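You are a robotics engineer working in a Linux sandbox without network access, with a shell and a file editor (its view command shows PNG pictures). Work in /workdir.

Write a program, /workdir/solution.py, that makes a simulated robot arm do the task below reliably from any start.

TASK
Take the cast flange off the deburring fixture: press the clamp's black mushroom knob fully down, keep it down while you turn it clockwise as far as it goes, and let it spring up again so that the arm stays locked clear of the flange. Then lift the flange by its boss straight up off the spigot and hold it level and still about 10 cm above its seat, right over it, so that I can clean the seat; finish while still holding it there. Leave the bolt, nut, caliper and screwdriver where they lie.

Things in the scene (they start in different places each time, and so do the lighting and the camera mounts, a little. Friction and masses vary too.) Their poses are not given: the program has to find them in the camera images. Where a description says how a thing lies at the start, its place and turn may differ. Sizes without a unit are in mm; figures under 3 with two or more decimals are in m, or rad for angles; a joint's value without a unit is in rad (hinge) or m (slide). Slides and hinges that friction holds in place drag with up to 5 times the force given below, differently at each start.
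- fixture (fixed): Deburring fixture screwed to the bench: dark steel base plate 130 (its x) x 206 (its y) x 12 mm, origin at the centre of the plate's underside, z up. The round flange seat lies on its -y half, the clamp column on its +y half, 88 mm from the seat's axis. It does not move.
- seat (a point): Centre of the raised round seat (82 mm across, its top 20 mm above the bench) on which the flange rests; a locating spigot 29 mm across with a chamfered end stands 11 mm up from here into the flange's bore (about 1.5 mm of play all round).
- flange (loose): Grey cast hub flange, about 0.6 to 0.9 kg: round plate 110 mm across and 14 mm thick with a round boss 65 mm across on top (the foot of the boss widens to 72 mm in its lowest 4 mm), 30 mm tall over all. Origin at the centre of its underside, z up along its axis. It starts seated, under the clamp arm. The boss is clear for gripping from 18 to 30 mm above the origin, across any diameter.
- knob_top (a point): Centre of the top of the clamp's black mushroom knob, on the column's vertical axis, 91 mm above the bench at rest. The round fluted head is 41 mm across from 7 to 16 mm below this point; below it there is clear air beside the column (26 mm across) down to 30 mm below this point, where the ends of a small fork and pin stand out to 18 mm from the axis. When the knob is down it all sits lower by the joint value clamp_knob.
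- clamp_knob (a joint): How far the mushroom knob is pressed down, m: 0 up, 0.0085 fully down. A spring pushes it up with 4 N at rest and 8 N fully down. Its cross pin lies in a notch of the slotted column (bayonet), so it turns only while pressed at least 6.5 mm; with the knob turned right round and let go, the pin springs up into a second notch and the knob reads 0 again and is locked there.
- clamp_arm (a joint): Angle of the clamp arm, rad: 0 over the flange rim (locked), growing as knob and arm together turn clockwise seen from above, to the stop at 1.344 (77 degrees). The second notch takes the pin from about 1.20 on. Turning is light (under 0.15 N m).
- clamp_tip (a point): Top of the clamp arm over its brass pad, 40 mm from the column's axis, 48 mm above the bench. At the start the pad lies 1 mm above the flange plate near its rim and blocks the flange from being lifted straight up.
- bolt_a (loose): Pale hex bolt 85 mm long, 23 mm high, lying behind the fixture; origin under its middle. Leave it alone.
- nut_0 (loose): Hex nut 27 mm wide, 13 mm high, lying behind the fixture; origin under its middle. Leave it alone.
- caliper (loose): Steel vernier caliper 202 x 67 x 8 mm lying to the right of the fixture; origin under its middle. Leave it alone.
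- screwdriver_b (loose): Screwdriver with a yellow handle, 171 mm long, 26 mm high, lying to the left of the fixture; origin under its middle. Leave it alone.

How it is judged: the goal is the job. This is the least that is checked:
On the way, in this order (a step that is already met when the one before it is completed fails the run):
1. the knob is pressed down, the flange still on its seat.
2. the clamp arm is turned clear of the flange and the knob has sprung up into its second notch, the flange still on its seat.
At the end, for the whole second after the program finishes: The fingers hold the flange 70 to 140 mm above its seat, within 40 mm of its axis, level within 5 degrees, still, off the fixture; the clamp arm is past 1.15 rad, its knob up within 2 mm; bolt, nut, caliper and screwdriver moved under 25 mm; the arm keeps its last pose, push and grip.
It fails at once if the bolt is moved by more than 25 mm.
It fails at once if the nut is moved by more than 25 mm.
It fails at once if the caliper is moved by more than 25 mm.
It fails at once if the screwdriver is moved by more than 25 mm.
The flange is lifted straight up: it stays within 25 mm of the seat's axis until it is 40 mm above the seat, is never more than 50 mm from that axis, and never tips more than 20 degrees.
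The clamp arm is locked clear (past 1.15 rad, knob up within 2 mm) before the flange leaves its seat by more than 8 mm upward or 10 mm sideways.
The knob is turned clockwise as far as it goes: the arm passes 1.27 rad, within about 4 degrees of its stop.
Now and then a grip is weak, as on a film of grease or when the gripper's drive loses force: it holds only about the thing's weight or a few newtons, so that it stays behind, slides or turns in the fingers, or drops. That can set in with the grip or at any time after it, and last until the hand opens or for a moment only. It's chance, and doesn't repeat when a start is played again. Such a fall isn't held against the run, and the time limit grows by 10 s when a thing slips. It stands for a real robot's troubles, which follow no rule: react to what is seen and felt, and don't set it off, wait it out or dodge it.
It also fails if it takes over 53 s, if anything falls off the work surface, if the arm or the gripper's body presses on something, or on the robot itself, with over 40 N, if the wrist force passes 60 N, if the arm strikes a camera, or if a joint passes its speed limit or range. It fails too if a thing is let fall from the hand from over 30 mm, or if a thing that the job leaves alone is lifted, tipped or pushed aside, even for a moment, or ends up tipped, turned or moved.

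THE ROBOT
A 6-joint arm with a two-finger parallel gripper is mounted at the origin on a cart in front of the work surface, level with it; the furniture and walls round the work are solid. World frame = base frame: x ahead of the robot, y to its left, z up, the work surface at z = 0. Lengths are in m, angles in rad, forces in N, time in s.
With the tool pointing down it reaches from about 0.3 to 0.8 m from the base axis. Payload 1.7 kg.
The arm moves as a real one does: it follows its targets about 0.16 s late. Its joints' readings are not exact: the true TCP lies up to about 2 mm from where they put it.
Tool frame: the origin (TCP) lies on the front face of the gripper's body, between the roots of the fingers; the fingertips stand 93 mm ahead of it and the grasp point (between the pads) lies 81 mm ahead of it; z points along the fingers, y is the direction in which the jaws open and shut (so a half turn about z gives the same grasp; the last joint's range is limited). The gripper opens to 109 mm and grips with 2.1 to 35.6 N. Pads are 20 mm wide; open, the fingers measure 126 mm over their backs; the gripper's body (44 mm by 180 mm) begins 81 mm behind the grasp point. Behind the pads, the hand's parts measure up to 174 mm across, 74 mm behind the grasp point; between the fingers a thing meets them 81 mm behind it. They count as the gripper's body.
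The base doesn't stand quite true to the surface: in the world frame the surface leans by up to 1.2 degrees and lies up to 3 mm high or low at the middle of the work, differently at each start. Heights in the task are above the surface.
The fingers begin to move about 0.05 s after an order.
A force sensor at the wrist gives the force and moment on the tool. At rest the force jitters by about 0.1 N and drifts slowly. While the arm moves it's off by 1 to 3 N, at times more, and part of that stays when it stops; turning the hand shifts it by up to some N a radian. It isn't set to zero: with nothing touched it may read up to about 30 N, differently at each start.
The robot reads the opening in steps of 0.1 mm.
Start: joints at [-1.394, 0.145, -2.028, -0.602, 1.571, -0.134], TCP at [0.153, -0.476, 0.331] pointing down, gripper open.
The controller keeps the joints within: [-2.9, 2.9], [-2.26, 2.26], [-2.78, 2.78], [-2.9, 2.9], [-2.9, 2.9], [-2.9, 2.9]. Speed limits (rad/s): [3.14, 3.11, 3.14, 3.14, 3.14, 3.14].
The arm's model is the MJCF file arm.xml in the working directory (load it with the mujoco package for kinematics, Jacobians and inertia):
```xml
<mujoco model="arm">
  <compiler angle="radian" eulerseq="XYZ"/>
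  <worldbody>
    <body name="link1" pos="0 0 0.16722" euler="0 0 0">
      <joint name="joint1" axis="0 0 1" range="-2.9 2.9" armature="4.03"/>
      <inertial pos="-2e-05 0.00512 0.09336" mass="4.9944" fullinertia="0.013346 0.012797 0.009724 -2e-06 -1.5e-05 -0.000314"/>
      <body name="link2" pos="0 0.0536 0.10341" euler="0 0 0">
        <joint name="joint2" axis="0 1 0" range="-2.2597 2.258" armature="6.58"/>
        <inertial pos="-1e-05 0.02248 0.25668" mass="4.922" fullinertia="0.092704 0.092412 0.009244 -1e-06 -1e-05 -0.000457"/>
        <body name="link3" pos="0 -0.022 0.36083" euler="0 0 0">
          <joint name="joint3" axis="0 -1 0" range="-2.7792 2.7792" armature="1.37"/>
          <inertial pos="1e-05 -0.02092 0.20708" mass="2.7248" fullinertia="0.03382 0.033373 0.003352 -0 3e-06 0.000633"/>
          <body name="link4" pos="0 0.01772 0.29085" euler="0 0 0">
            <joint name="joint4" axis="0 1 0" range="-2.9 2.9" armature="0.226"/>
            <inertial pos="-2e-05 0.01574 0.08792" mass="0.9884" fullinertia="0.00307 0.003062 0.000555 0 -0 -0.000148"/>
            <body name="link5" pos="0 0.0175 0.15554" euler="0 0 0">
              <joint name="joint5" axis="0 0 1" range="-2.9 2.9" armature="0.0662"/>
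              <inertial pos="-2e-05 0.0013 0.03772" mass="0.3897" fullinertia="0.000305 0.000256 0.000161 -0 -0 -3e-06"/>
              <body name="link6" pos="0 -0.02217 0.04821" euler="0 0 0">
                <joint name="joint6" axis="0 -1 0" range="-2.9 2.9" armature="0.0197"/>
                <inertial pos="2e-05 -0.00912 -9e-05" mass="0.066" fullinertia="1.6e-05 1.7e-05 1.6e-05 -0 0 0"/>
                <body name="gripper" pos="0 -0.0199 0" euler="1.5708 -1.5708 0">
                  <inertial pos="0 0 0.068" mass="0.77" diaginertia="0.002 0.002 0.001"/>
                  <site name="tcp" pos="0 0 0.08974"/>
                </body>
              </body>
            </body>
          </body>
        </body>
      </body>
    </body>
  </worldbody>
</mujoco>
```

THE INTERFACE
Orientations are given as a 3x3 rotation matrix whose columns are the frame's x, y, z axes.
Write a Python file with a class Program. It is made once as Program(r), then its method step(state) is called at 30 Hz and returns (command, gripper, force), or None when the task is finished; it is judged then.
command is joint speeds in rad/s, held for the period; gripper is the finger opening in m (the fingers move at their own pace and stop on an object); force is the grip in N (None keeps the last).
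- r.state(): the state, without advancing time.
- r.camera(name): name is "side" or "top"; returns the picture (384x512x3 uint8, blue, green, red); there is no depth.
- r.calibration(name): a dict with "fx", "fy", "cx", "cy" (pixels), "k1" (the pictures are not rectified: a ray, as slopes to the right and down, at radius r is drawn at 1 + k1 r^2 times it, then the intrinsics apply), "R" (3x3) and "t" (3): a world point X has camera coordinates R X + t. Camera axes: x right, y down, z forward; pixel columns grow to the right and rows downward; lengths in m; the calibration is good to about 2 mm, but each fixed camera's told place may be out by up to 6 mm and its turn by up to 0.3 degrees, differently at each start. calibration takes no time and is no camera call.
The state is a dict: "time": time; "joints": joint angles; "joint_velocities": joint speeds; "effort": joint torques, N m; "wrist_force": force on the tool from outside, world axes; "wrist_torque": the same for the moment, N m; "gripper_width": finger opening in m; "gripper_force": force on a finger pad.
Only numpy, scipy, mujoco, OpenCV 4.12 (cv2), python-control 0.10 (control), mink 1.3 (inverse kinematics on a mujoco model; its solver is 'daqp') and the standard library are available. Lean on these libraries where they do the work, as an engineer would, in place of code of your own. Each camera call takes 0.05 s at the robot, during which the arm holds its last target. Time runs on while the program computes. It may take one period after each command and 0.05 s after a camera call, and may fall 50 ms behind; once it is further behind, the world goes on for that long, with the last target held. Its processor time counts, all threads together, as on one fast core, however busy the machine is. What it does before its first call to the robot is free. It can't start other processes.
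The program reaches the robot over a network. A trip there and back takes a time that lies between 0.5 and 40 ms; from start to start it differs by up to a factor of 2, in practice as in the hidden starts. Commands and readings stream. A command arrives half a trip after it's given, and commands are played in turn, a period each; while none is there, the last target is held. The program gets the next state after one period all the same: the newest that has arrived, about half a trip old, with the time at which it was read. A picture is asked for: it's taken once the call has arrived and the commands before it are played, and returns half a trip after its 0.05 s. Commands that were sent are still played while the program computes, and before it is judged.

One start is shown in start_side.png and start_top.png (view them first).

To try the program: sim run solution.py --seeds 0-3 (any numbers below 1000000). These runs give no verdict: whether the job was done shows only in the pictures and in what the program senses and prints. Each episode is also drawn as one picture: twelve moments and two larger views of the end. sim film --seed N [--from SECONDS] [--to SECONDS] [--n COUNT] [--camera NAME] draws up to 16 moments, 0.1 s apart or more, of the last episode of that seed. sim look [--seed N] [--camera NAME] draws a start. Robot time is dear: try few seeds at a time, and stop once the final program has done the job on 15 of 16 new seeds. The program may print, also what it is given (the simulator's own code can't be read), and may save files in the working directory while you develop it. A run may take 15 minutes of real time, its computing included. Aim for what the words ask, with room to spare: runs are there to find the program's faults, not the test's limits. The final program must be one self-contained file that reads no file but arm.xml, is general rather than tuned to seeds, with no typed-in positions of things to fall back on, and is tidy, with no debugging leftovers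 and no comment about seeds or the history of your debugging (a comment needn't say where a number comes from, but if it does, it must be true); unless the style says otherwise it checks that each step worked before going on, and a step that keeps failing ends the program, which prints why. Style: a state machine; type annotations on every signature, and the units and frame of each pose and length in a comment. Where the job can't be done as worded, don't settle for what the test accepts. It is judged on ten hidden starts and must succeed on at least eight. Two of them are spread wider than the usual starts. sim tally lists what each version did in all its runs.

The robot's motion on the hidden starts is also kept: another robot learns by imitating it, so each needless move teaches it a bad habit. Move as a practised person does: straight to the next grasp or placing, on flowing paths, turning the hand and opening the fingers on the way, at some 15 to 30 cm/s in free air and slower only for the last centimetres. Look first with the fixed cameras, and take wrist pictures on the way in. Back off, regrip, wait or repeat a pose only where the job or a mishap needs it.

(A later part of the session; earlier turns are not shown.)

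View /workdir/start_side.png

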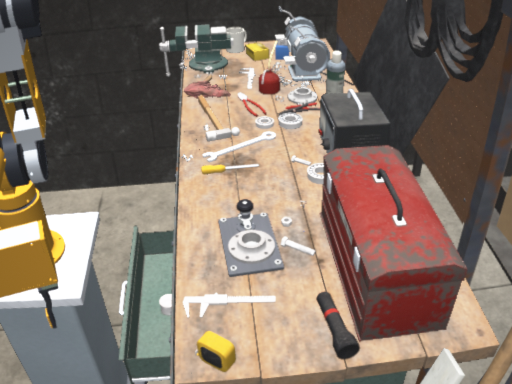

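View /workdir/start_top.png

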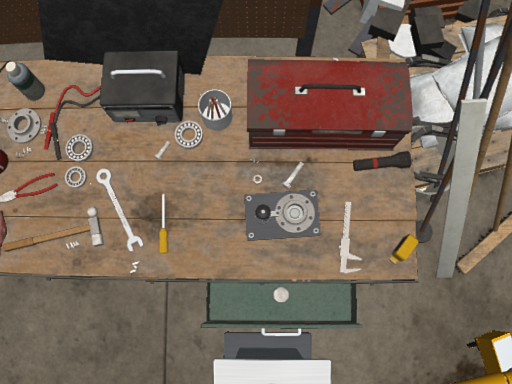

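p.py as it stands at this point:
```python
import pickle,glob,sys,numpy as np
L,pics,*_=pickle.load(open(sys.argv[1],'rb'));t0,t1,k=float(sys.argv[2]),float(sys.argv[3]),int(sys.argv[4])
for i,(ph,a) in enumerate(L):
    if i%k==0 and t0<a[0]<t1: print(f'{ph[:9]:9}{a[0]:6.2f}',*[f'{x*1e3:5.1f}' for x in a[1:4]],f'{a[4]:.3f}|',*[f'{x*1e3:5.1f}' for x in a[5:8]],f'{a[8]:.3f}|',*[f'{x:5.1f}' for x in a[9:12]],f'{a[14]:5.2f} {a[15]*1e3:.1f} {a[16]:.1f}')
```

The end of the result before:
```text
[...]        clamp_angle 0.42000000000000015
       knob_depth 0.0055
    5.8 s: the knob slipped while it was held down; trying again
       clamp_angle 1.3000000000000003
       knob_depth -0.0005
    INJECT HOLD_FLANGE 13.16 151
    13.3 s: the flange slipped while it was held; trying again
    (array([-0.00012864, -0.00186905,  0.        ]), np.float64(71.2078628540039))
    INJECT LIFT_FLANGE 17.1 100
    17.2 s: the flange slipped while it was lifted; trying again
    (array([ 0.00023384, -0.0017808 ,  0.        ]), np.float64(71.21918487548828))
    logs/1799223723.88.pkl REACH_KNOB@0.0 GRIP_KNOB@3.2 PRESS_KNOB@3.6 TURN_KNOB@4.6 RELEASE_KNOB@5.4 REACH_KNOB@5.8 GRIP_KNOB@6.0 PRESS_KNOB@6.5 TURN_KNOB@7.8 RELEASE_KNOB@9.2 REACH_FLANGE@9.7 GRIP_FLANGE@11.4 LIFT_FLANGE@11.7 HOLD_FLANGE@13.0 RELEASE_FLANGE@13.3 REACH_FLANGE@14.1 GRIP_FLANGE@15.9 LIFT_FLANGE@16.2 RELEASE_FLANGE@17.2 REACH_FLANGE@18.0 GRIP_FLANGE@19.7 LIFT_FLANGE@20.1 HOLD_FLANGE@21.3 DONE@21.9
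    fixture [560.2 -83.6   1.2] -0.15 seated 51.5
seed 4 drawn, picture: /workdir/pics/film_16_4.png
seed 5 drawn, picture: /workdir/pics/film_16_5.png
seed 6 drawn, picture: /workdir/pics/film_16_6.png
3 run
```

```bash
cd /workdir; cat > pp.py <<'E'
import pickle,sys,cv2,numpy as np
rows=[]
for f in sys.argv[1:]:
    L,P,sf,F=pickle.load(open(f,'rb'))
    ims=[]
    for n,im,c in P[1:]:
        X=c['R']@(sf['position']+[0,0,.05])+c['t'];u,v=int(X[0]/X[2]*c['fx']+c['cx']),int(X[1]/X[2]*c['fy']+c['cy'])
        ims.append(cv2.resize(im[v-45:v+35,u-40:u+40],None,fx=4,fy=4,interpolation=cv2.INTER_CUBIC))
    ims=ims[-6:];rows.append(np.hstack(ims+[ims[0]*0]*(6-len(ims))))
cv2.imwrite('a.png',np.vstack(rows))
E
python pp.py logs/1799223744.03.pkl logs/1799223732.12.pkl logs/1799223723.88.pkl; python p.py logs/1799223744.03.pkl 18.9 20.4 1; echo;python p.py logs/1799223744.03.pkl 4.6 6 1; echo; python p.py logs/1799223732.12.pkl 11.5 17.2 2
```

View /workdir/a.png

```text
REACH_FLA 18.91 557.5  31.6  47.3 -3.648| 558.5  31.4  51.8 -3.649|  -0.3  -0.3   0.2  0.00 88.0 0.0
REACH_FLA 18.94 557.5  31.6  46.8 -3.648| 558.6  31.4  51.3 -3.649|  -0.2  -0.4   0.3 -0.01 88.0 0.0
REACH_FLA 18.98 557.5  31.6  46.3 -3.648| 558.7  31.4  50.9 -3.649|  -0.3  -0.3   0.2  0.00 88.0 0.0
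REACH_FLA 19.01 557.5  31.6  45.8 -3.648| 558.7  31.4  50.5 -3.649|  -0.1  -0.2   0.2  0.00 88.0 0.0
REACH_FLA 19.04 557.5  31.6  45.3 -3.648| 558.7  31.4  50.1 -3.649|  -0.3  -0.3   0.3  0.01 88.0 0.0
REACH_FLA 19.07 557.5  31.6  44.8 -3.648| 558.7  31.4  49.6 -3.649|  -0.3  -0.1   0.2  0.00 88.0 0.0
REACH_FLA 19.11 557.5  31.6  44.3 -3.648| 558.7  31.4  49.0 -3.649|  -0.3  -0.3  -0.2  0.00 88.0 0.0
REACH_FLA 19.14 557.5  31.6  43.8 -3.648| 558.6  31.4  48.4 -3.649|  -0.1  -0.2   0.1  0.01 88.0 0.0
REACH_FLA 19.18 557.5  31.6  43.3 -3.648| 558.6  31.4  47.8 -3.649|  -0.1   0.0  -0.0 -0.01 88.0 0.0
REACH_FLA 19.21 557.5  31.6  42.8 -3.648| 558.5  31.4  47.3 -3.649|  -0.3  -0.3   1.1  0.01 88.0 0.7
REACH_FLA 19.24 557.5  31.6  52.5 -3.648| 558.8  31.5  47.0 -3.649|  -4.2   0.3  12.1  0.06 88.0 6.3
REACH_FLA 19.27 557.5  31.6  52.5 -3.648| 559.2  31.4  47.1 -3.649|  -3.9   0.8  13.8  0.04 88.1 7.1
GRIP_FLAN 19.31 557.5  31.6  52.5 -3.648| 559.5  31.4  47.1 -3.649|  -4.2   0.4  16.6  0.03 88.1 8.5
GRIP_FLAN 19.34 557.5  31.6  52.5 -3.648| 559.6  31.4  47.1 -3.649|  -3.7   0.7  15.4  0.03 88.1 7.8
GRIP_FLAN 19.38 557.5  31.6  52.5 -3.648| 559.5  31.4  47.4 -3.649|  -1.3   1.1   3.0 -0.03 88.1 1.6
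GRIP_FLAN 19.41 557.5  31.6  52.5 -3.648| 559.2  31.3  47.8 -3.649|  -0.2  -0.2   0.0 -0.00 86.9 0.0
GRIP_FLAN 19.44 557.5  31.6  52.5 -3.648| 558.8  31.3  48.4 -3.649|  -0.4  -0.0  -0.1  0.00 83.6 0.0
GRIP_FLAN 19.48 557.5  31.6  52.5 -3.648| 558.5  31.4  49.2 -3.649|   0.1  -0.0  -0.1  0.02 79.5 0.0
GRIP_FLAN 19.51 557.5  31.6  52.5 -3.648| 558.4  31.4  50.1 -3.649|  -0.1   0.1   0.1  0.00 74.7 0.0
GRIP_FLAN 19.54 557.5  31.6  52.5 -3.648| 558.5  31.4  50.9 -3.649|   0.1   0.3   0.1  0.00 69.7 0.0
GRIP_FLAN 19.57 557.6  31.5  52.5 -3.648| 558.6  31.2  51.7 -3.649|   4.8  -3.2  -2.2 -0.01 64.6 2.7
GRIP_FLAN 19.61 557.6  31.5  52.5 -3.648| 558.0  31.4  51.5 -3.649|   1.2   1.1  -3.8 -0.01 64.2 7.8
LIFT_FLAN 19.64 557.6  31.5  53.0 -3.648| 557.6  31.4  51.5 -3.649|   1.1   0.2  -4.9  0.01 63.6 34.4
LIFT_FLAN 19.68 557.6  31.5  53.9 -3.648| 557.5  31.4  51.5 -3.649|   0.6  -0.0  -4.6  0.00 63.4 34.0
LIFT_FLAN 19.71 557.6  31.5  55.2 -3.648| 557.4  31.4  51.5 -3.649|   0.5   0.1  -5.1  0.01 63.4 34.0
LIFT_FLAN 19.74 557.6  31.5  56.9 -3.648| 557.3  31.4  51.6 -3.649|   0.5  -0.0  -5.5  0.02 63.4 34.0
LIFT_FLAN 19.77 557.6  31.5  58.5 -3.648| 557.6  31.4  52.1 -3.649|  -1.2   1.0   4.6 -0.00 63.4 27.0
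LIFT_FLAN 19.81 557.5  31.5  60.2 -3.648| 557.7  31.4  52.7 -3.649|  -2.5   1.6   2.9 -0.00 63.4 22.2
LIFT_FLAN 19.84 557.5  31.5  61.9 -3.648| 557.9  31.4  53.6 -3.649|  -0.5   0.2   2.5 -0.03 63.2 21.2
LIFT_FLAN 19.88 557.5  31.5  63.5 -3.648| 558.0  31.3  54.7 -3.649|   0.8   0.1   2.5 -0.11 62.8 21.0
LIFT_FLAN 19.91 557.5  31.5  65.2 -3.648| 558.1  31.3  56.1 -3.649|   0.4  -0.1   3.4 -0.10 62.1 20.8
LIFT_FLAN 19.94 557.5  31.5  66.9 -3.648| 558.2  31.4  57.6 -3.649|   0.5   0.6   2.4 -0.02 61.3 20.9
LIFT_FLAN 19.98 557.5  31.5  68.5 -3.648| 558.0  31.3  59.0 -3.649|   1.1  -0.6  -1.9  0.03 61.1 20.9
LIFT_FLAN 20.01 557.5  31.5  70.2 -3.648| 557.8  31.4  60.4 -3.649|   0.6  -0.3  -1.2  0.02 60.8 20.9
LIFT_FLAN 20.04 557.5  31.5  71.9 -3.648| 557.7  31.4  62.0 -3.649|   0.1   0.1   0.0  0.03 60.2 20.9
RELEASE_F 20.07 557.5  31.5  71.9 -3.648| 558.2  31.5  64.2 -3.649|   1.7   1.3   3.6 -0.00 53.3 0.0
RELEASE_F 20.11 557.5  31.5  71.9 -3.648| 558.1  31.5  65.9 -3.649|   0.6   1.9   0.0  0.02 42.9 0.0
RELEASE_F 20.14 557.5  31.5  71.9 -3.648| 557.9  31.5  67.4 -3.649|   0.0   1.2  -0.4  0.00 32.4 0.0
RELEASE_F 20.18 557.5  31.5  71.9 -3.648| 557.8  31.5  68.9 -3.649|   0.5   0.1   0.7 -0.01 30.9 0.0
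RELEASE_F 20.21 557.5  31.5  71.9 -3.648| 557.8  31.5  70.3 -3.649|   0.4  -0.0   0.6  0.00 34.1 0.0
RELEASE_F 20.24 557.5  31.5  71.9 -3.648| 557.9  31.5  71.4 -3.649|   0.2   0.1   0.3  0.00 38.4 0.0
RELEASE_F 20.27 557.5  31.5  71.9 -3.648| 557.9  31.5  72.1 -3.649|   0.3   0.0   0.5  0.01 43.1 0.0
RELEASE_F 20.31 557.5  31.5  71.9 -3.648| 557.8  31.5  72.4 -3.649|   0.3  -0.1   0.3 -0.00 48.1 0.0
RELEASE_F 20.34 557.5  31.5  71.9 -3.648| 557.7  31.5  72.4 -3.649|   0.1  -0.0   0.2 -0.00 53.2 0.0
RELEASE_F 20.38 557.5  31.5  71.9 -3.648| 557.6  31.5  72.3 -3.649|   0.3  -0.1  -0.1 -0.00 58.4 0.0

PRESS_KNO  4.63 598.1 109.6  70.3 -2.304| 598.6 109.6  73.0 -2.304|   1.5   4.1   7.4  0.06 38.9 35.0
PRESS_KNO  4.67 598.1 109.7  70.1 -2.304| 598.6 109.6  72.8 -2.304|   1.3   4.1   7.4  0.07 38.9 35.0
PRESS_KNO  4.70 598.1 109.7  69.9 -2.304| 598.6 109.6  72.7 -2.304|  -1.2   3.7  11.5  0.05 38.9 35.0
TURN_KNOB  4.73 598.1 109.8  69.8 -2.308| 598.7 109.6  72.7 -2.304|  -3.7   3.6  14.0  0.08 38.9 35.0
TURN_KNOB  4.77 598.0 109.8  69.8 -2.314| 598.8 109.6  72.6 -2.305|  -5.3   3.2  15.8  0.09 38.9 35.0
TURN_KNOB  4.80 597.9 109.9  69.8 -2.324| 598.8 109.6  72.6 -2.305|  -6.7   3.4  17.2  0.08 38.9 35.0
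TURN_KNOB  4.83 597.8 109.9  69.8 -2.338| 598.9 109.6  72.6 -2.305|  -8.0   3.4  18.8  0.11 38.9 35.0
TURN_KNOB  4.87 597.6 110.0  69.8 -2.354| 598.9 109.6  72.5 -2.306|  -9.2   3.4  20.0  0.17 38.9 35.0
TURN_KNOB  4.90 597.5 110.0  69.9 -2.374| 598.9 109.6  72.5 -2.309| -10.0   3.2  20.4  0.16 38.9 35.0
TURN_KNOB  4.93 597.3 110.1  69.9 -2.398| 599.0 109.6  72.5 -2.314| -10.5   3.1  20.5  0.16 38.9 35.0
TURN_KNOB  4.97 597.1 110.1  69.9 -2.424| 599.0 109.6  72.6 -2.322| -10.6   2.7  19.7  0.17 38.9 35.0
TURN_KNOB  5.00 597.0 110.2  69.9 -2.454| 599.0 109.7  72.6 -2.332| -10.0   2.5  19.1  0.17 38.9 35.0
TURN_KNOB  5.03 596.8 110.2  70.0 -2.488| 599.0 109.7  72.6 -2.345|  -9.7   2.4  18.3  0.17 38.9 35.0
TURN_KNOB  5.07 596.7 110.2  69.9 -2.521| 599.0 109.7  72.6 -2.361|  -9.4   2.6  17.4  0.18 38.9 35.0
TURN_KNOB  5.10 596.5 110.3  69.9 -2.554| 599.0 109.8  72.6 -2.381|  -8.6   2.6  16.7  0.18 38.9 35.0
TURN_KNOB  5.13 596.4 110.3  69.9 -2.588| 599.0 109.8  72.6 -2.403|  -8.1   2.6  16.1  0.19 38.9 35.0
TURN_KNOB  5.17 596.3 110.4  69.8 -2.621| 599.0 109.9  72.6 -2.429|  -7.3   2.5  14.9  0.20 38.9 35.0
TURN_KNOB  5.20 596.2 110.4  69.8 -2.654| 599.0 109.9  72.6 -2.456|  -6.8   2.3  13.7  0.20 38.9 35.0
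TURN_KNOB  5.23 596.1 110.4  69.7 -2.688| 599.1 109.9  72.7 -2.486|  -5.4   2.3  12.5  0.20 38.9 35.0
TURN_KNOB  5.27 596.1 110.4  69.6 -2.721| 599.0 110.0  72.7 -2.516|  -3.5   2.5  12.3  0.22 38.9 35.0
TURN_KNOB  5.30 596.1 110.5  69.5 -2.754| 599.0 110.0  72.7 -2.548|  -2.2   3.2  10.8  0.22 38.9 35.0
TURN_KNOB  5.33 596.1 110.5  69.3 -2.788| 599.0 110.1  72.7 -2.580|  -0.5   2.9   9.5  0.22 38.9 35.0
TURN_KNOB  5.37 596.1 110.5  69.2 -2.821| 599.0 110.1  72.7 -2.612|   0.3   3.7   8.1  0.25 38.9 35.0
TURN_KNOB  5.40 596.1 110.6  69.0 -2.854| 599.1 110.1  72.7 -2.645|   2.0   3.7   7.2  0.24 38.9 35.0
TURN_KNOB  5.43 596.1 110.6  68.8 -2.888| 599.1 110.2  72.8 -2.678|   1.9   3.8   7.0  0.25 38.9 35.0
TURN_KNOB  5.47 596.1 110.6  68.6 -2.921| 599.2 110.2  72.9 -2.711|   1.9   3.3   3.7  0.09 40.6 35.0
TURN_KNOB  5.50 596.2 110.7  68.3 -2.954| 599.0 110.3  72.5 -2.745|   2.3   5.2   2.8  0.16 40.6 35.0
TURN_KNOB  5.53 596.2 110.8  68.0 -2.988| 598.7 110.3  72.1 -2.778|   2.6   4.1   1.7  0.15 41.3 35.0
TURN_KNOB  5.57 596.2 110.8  67.8 -3.021| 598.6 110.3  71.6 -2.811|   3.1   4.5   2.4  0.17 41.9 35.0
TURN_KNOB  5.60 596.3 110.9  67.5 -3.054| 598.5 110.4  71.3 -2.844|   3.2   4.7   1.9  0.17 42.3 35.0
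TURN_KNOB  5.63 596.3 110.9  67.2 -3.088| 598.4 110.4  70.9 -2.878|   3.4   4.6   1.8  0.18 42.6 35.0
RELEASE_K  5.67 596.4 110.9  67.9 -3.088| 598.3 110.5  70.6 -2.911|   3.4   4.0   1.8  0.17 42.8 35.0
RELEASE_K  5.70 596.6 110.9  69.2 -3.088| 598.3 110.5  70.3 -2.944|   3.7   3.9   2.1  0.17 43.0 35.0
RELEASE_K  5.73 596.9 110.8  70.9 -3.088| 598.3 110.5  70.0 -2.978|   3.9   3.9   1.9  0.19 43.1 35.0
RELEASE_K  5.77 597.2 110.7  72.5 -3.088| 598.5 110.7  69.9 -3.007|  19.3   7.6   1.0  0.25 40.7 12.1
RELEASE_K  5.80 597.5 110.7  74.1 -3.088| 599.2 110.9  70.3 -3.030|  26.0   7.9 -12.3  0.27 38.8 35.2
RELEASE_K  5.83 597.7 110.6  75.8 -3.088| 599.0 111.0  70.2 -3.047|  18.7   8.4  -9.0  0.29 40.0 9.8
RELEASE_K  5.87 598.0 110.5  77.1 -3.088| 598.8 110.7  70.0 -3.060|  -0.2  -0.3  -0.1  0.09 43.1 0.1
RELEASE_K  5.90 598.1 110.5  78.1 -3.088| 598.4 110.4  69.6 -3.069|  -0.6   0.1  -0.0  0.11 47.4 0.0
RELEASE_K  5.93 598.3 110.5  78.8 -3.088| 597.6 110.3  69.2 -3.075|  -0.3  -0.0  -0.4  0.10 52.1 0.0
RELEASE_K  5.97 598.3 110.5  79.2 -3.088| 596.9 110.3  69.2 -3.080|  -0.0  -0.3  -0.9  0.11 57.1 0.0

REACH_FLA 11.53 540.4 -42.3  38.1 -3.400| 540.5 -42.3  41.7 -3.401|  -0.1   0.2   0.0 -0.01 88.0 0.0
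REACH_FLA 11.59 540.4 -42.3  46.4 -3.400| 540.6 -42.4  40.9 -3.401|  -4.6   1.2  11.6  0.02 88.0 6.0
GRIP_FLAN 11.66 540.4 -42.3  46.4 -3.400| 541.3 -42.5  40.9 -3.400|  -4.8   1.3  16.9 -0.01 88.1 8.5
GRIP_FLAN 11.72 540.4 -42.3  46.4 -3.400| 541.4 -42.5  41.2 -3.401|  -2.6   0.7   4.1  0.00 88.1 2.3
GRIP_FLAN 11.79 540.4 -42.3  46.4 -3.400| 541.1 -42.5  42.2 -3.401|  -0.3  -0.1  -0.1  0.00 83.7 0.0
GRIP_FLAN 11.86 540.4 -42.3  46.4 -3.400| 540.9 -42.4  43.8 -3.401|   0.1  -0.2   0.1 -0.01 74.7 0.0
GRIP_FLAN 11.93 540.4 -42.3  46.4 -3.400| 541.2 -42.5  45.2 -3.401|   3.8  -0.9  -0.8  0.01 64.6 1.4
LIFT_FLAN 11.99 540.5 -42.3  46.8 -3.400| 540.4 -42.3  45.1 -3.401|   0.7   0.4  -5.3 -0.02 63.6 34.6
LIFT_FLAN 12.06 540.5 -42.3  49.0 -3.400| 540.2 -42.3  45.1 -3.401|   0.6   0.3  -6.8 -0.00 63.4 34.3
LIFT_FLAN 12.12 540.5 -42.3  52.4 -3.400| 540.0 -42.2  45.2 -3.401|   0.5   0.3  -8.0  0.00 63.4 34.2
LIFT_FLAN 12.19 540.5 -42.3  55.7 -3.400| 539.9 -42.2  46.0 -3.401|   0.4   0.2  -8.1  0.00 63.4 34.3
LIFT_FLAN 12.26 540.5 -42.3  59.0 -3.400| 540.0 -42.2  48.2 -3.401|   0.3   0.5  -8.1  0.01 63.4 34.3
LIFT_FLAN 12.32 540.5 -42.3  62.4 -3.400| 540.5 -42.3  51.7 -3.400|  -0.2   0.5  -7.7 -0.01 63.4 34.3
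LIFT_FLAN 12.39 540.5 -42.3  65.7 -3.400| 540.9 -42.4  55.7 -3.401|   0.6  -0.0  -7.6  0.00 63.4 34.3
LIFT_FLAN 12.46 540.5 -42.3  70.4 -3.400| 541.1 -42.5  59.5 -3.400|   0.4   0.3  -7.8  0.00 63.4 34.3
LIFT_FLAN 12.53 540.5 -42.3  76.8 -3.400| 541.1 -42.5  63.0 -3.401|   0.3  -0.0  -7.9 -0.01 63.4 34.3
LIFT_FLAN 12.59 540.5 -42.3  85.0 -3.400| 540.8 -42.4  66.4 -3.401|   0.4   0.2  -8.0 -0.00 63.4 34.3
LIFT_FLAN 12.66 540.5 -42.3  95.0 -3.400| 540.3 -42.3  70.5 -3.401|   0.5  -0.0  -8.5  0.00 63.4 34.3
LIFT_FLAN 12.72 540.5 -42.3 105.7 -3.400| 539.6 -42.1  76.2 -3.401|   0.6   0.3  -8.3  0.01 63.4 34.3
LIFT_FLAN 12.79 540.5 -42.3 115.8 -3.400| 538.6 -41.9  83.4 -3.401|   0.2   0.1  -8.1  0.00 63.4 34.3
LIFT_FLAN 12.86 540.5 -42.3 124.5 -3.400| 538.1 -41.8  92.4 -3.400|   0.3   0.5  -8.7  0.00 63.4 34.3
LIFT_FLAN 12.93 540.5 -42.3 131.8 -3.400| 538.4 -41.9 102.8 -3.400|   0.5   0.1  -7.9  0.00 63.4 34.3
LIFT_FLAN 12.99 540.5 -42.3 137.6 -3.400| 539.0 -42.0 113.3 -3.401|  -0.4   0.4  -7.7  0.00 63.4 34.3
LIFT_FLAN 13.06 540.5 -42.3 142.1 -3.400| 539.3 -42.1 122.5 -3.400|   0.3   0.5  -7.2  0.01 63.4 34.3
LIFT_FLAN 13.12 540.5 -42.3 145.1 -3.400| 539.3 -42.1 130.2 -3.400|   0.2   0.7  -7.8  0.01 63.4 34.3
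LIFT_FLAN 13.19 540.5 -42.3 146.4 -3.400| 539.3 -42.1 136.3 -3.401|  -0.1   0.6  -7.8  0.01 63.4 34.3
HOLD_FLAN 13.26 540.5 -42.3 146.4 -3.400| 539.5 -42.1 141.1 -3.401|  -0.2   0.6  -7.8 -0.00 63.4 34.3
HOLD_FLAN 13.32 540.5 -42.3 146.4 -3.400| 540.0 -42.2 144.4 -3.400|   0.5   0.5  -7.5 -0.01 63.4 34.3
HOLD_FLAN 13.39 540.5 -42.3 146.4 -3.400| 540.4 -42.3 146.0 -3.401|   0.2   0.1  -7.3 -0.00 63.4 34.3
HOLD_FLAN 13.46 540.5 -42.3 146.4 -3.400| 540.4 -42.3 146.3 -3.401|  -1.4   0.5  -3.8  0.00 64.1 35.0
RELEASE_F 13.53 540.5 -42.3 146.9 -3.400| 541.0 -42.4 146.9 -3.400|  -1.2   0.8  -1.8 -0.00 55.1 0.0
RELEASE_F 13.59 540.5 -42.3 146.9 -3.400| 541.8 -42.6 147.8 -3.400|   0.3   0.5   0.3  0.00 34.2 0.0
RELEASE_F 13.66 540.5 -42.3 146.9 -3.400| 542.1 -42.7 148.3 -3.401|   0.4   0.0  -0.1  0.00 36.0 0.0
RELEASE_F 13.72 540.5 -42.3 146.9 -3.400| 541.8 -42.6 148.3 -3.401|   0.3   0.2  -0.2 -0.00 44.9 0.0
RELEASE_F 13.79 540.5 -42.3 146.9 -3.400| 541.7 -42.6 148.3 -3.401|   0.3   0.0  -0.3 -0.00 55.0 0.0
RELEASE_F 13.86 540.5 -42.3 146.9 -3.400| 541.6 -42.6 148.2 -3.401|   0.3   0.1  -0.3  0.01 65.3 0.0
RELEASE_F 13.93 540.5 -42.3 146.9 -3.400| 541.5 -42.6 148.2 -3.401|   0.3   0.2  -0.1  0.00 75.9 0.0
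RELEASE_F 13.99 540.5 -42.3 146.9 -3.400| 541.5 -42.5 148.1 -3.401|   0.3   0.1  -0.0 -0.01 84.5 0.0
RELEASE_F 14.06 540.5 -42.3 146.9 -3.400| 541.5 -42.5 148.1 -3.401|   0.4   0.0  -0.1 -0.01 87.2 0.0
RELEASE_F 14.12 540.5 -42.3 146.9 -3.400| 541.5 -42.5 148.1 -3.401|   0.2   0.1  -0.1 -0.00 87.8 0.0
RELEASE_F 14.19 540.5 -42.3 146.9 -3.400| 541.5 -42.5 148.1 -3.400|   0.2   0.1  -0.1 -0.01 88.0 0.0
RELEASE_F 14.26 540.5 -42.3 146.9 -3.400| 541.4 -42.5 148.1 -3.400|   0.3   0.0  -0.1  0.01 88.0 0.0
REACH_FLA 14.41 540.4 -42.3 144.9 -3.400| 541.4 -42.5 148.1 -3.401|   0.1   0.0   0.0 -0.01 88.0 0.0
REACH_FLA 14.47 540.4 -42.3 140.2 -3.400| 541.4 -42.5 148.1 -3.401|   0.0  -0.0  -0.1  0.01 88.0 0.0
REACH_FLA 14.54 540.4 -42.3 132.9 -3.400| 541.4 -42.5 148.1 -3.401|   0.1  -0.0   0.1  0.00 88.0 0.0
REACH_FLA 14.61 540.4 -42.3 122.9 -3.400| 541.8 -42.6 147.6 -3.401|   0.0   0.1   0.4 -0.00 88.0 0.0
REACH_FLA 14.68 540.4 -42.3 110.9 -3.400| 542.9 -42.8 144.8 -3.401|   0.1  -0.1   1.2  0.00 88.0 0.0
REACH_FLA 14.74 540.4 -42.3  98.9 -3.400| 542.9 -42.8 137.4 -3.400|   0.1   0.7   0.8  0.00 88.0 0.0
REACH_FLA 14.81 540.4 -42.3  87.7 -3.400| 542.6 -42.8 127.3 -3.401|  -0.4  -0.6   0.2  0.00 88.0 0.0
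REACH_FLA 14.88 540.4 -42.3  78.1 -3.400| 542.4 -42.7 115.8 -3.401|  -0.0  -0.1   0.1  0.00 88.0 0.0
REACH_FLA 14.94 540.4 -42.3  69.9 -3.400| 542.1 -42.7 103.8 -3.401|  -0.1  -0.0  -0.4  0.01 88.0 0.0
REACH_FLA 15.01 540.4 -42.3  63.2 -3.400| 541.8 -42.6  92.3 -3.401|   0.4   0.7   0.2 -0.01 88.0 0.0
REACH_FLA 15.07 540.4 -42.3  58.1 -3.400| 541.6 -42.6  82.1 -3.401|   0.2   0.8  -0.1  0.01 88.0 0.0
REACH_FLA 15.14 540.4 -42.3  54.3 -3.400| 541.4 -42.5  73.5 -3.401|   0.1   0.4  -0.4  0.00 88.0 0.0
REACH_FLA 15.21 540.4 -42.3  52.0 -3.400| 541.4 -42.5  66.5 -3.401|  -0.6  -0.2  -0.4  0.01 88.0 0.0
REACH_FLA 15.28 540.4 -42.3  51.1 -3.400| 541.4 -42.5  61.0 -3.401|  -0.3  -0.3  -0.4 -0.00 88.0 0.0
REACH_FLA 15.34 540.4 -42.3  50.1 -3.400| 541.3 -42.5  57.0 -3.400|   0.3   0.2  -0.7 -0.01 88.0 0.0
REACH_FLA 15.41 540.4 -42.3  49.1 -3.400| 541.2 -42.5  54.2 -3.401|  -0.1  -0.0  -0.2  0.01 88.0 0.0
REACH_FLA 15.47 540.4 -42.3  48.1 -3.400| 541.3 -42.5  52.8 -3.401|  -0.4   0.2   0.1  0.01 88.0 0.0
REACH_FLA 15.54 540.4 -42.3  47.1 -3.400| 541.5 -42.5  52.0 -3.400|  -0.1   0.1   0.1 -0.00 88.0 0.0
REACH_FLA 15.61 540.4 -42.3  46.1 -3.400| 541.6 -42.6  51.0 -3.401|  -0.2   0.1   0.3 -0.01 88.0 0.1
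REACH_FLA 15.68 540.4 -42.3  56.1 -3.400| 541.8 -42.6  50.3 -3.401|  -4.6   0.0   9.0  0.01 88.0 4.2
GRIP_FLAN 15.74 540.4 -42.3  56.1 -3.400| 542.2 -42.7  50.2 -3.400|  -3.4   0.3  10.5 -0.01 88.0 4.9
GRIP_FLAN 15.81 540.4 -42.3  56.1 -3.400| 542.0 -42.6  51.2 -3.400|   0.2  -0.1  -0.0  0.00 86.9 0.0
GRIP_FLAN 15.88 540.4 -42.3  56.1 -3.400| 541.4 -42.5  52.9 -3.401|  -0.1   0.0  -0.0 -0.00 79.5 0.0
GRIP_FLAN 15.94 540.4 -42.3  56.1 -3.400| 541.5 -42.5  54.9 -3.400|  -0.2  -0.0   0.2 -0.01 69.7 0.0
GRIP_FLAN 16.01 540.4 -42.3  56.1 -3.400| 541.1 -42.5  55.7 -3.401|  -0.6  -0.0  -3.9 -0.02 63.0 7.9
LIFT_FLAN 16.07 540.4 -42.3  57.4 -3.400| 540.8 -42.4  55.7 -3.401|   0.8   0.1  -3.5 -0.02 62.0 34.8
LIFT_FLAN 16.14 540.4 -42.3  60.4 -3.400| 540.7 -42.4  55.7 -3.401|   0.9   0.2  -3.7 -0.02 62.0 34.8
LIFT_FLAN 16.21 540.4 -42.3  63.8 -3.400| 540.3 -42.3  55.8 -3.401|   0.6   0.1  -6.3 -0.01 62.0 34.8
LIFT_FLAN 16.27 540.4 -42.3  67.1 -3.400| 539.5 -42.1  56.4 -3.401|   0.1   0.2  -8.3  0.01 62.0 34.8
LIFT_FLAN 16.34 540.4 -42.3  70.4 -3.400| 539.3 -42.1  58.8 -3.401|  -0.4  -0.1  -8.2 -0.00 62.0 34.9
LIFT_FLAN 16.41 540.4 -42.3  73.8 -3.400| 539.7 -42.2  62.5 -3.401|  -0.0  -0.1  -7.5 -0.00 62.0 34.8
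LIFT_FLAN 16.48 540.4 -42.3  77.1 -3.400| 539.9 -42.2  66.5 -3.401|   0.4   0.1  -7.5 -0.01 62.0 34.8
LIFT_FLAN 16.54 540.4 -42.3  81.8 -3.400| 539.9 -42.2  70.1 -3.401|   0.2   0.2  -7.7 -0.00 62.0 34.8
LIFT_FLAN 16.61 540.4 -42.3  88.2 -3.400| 539.7 -42.2  73.4 -3.400|   0.3   0.1  -7.9  0.00 62.0 34.8
LIFT_FLAN 16.68 540.4 -42.3  96.4 -3.400| 539.3 -42.1  76.7 -3.401|   0.0   0.0  -8.0 -0.01 62.0 34.8
LIFT_FLAN 16.74 540.4 -42.3 106.4 -3.400| 538.5 -41.9  80.7 -3.401|  -0.2   0.3  -8.3 -0.01 62.0 34.8
LIFT_FLAN 16.81 540.4 -42.3 117.1 -3.400| 538.5 -41.9  86.8 -3.401|  -1.1  -0.0  -7.8 -0.01 62.0 34.8
LIFT_FLAN 16.88 540.4 -42.3 126.9 -3.400| 538.8 -42.0  94.9 -3.400|  -0.1   0.0  -8.3 -0.01 62.0 34.8
LIFT_FLAN 16.94 540.4 -42.3 135.4 -3.400| 539.0 -42.0 104.4 -3.401|  -0.1   0.5  -7.9 -0.01 62.0 34.8
LIFT_FLAN 17.01 540.4 -42.3 142.5 -3.400| 539.8 -42.2 115.3 -3.400|  -1.2   1.2  -0.6  0.01 61.3 35.0
RELEASE_F 17.07 540.4 -42.3 142.5 -3.400| 541.4 -42.5 126.9 -3.400|   0.7  -0.1   0.7 -0.01 40.8 0.0
RELEASE_F 17.14 540.4 -42.3 142.5 -3.400| 542.2 -42.7 136.6 -3.401|   0.3  -0.7   1.0 -0.00 28.8 0.0
```

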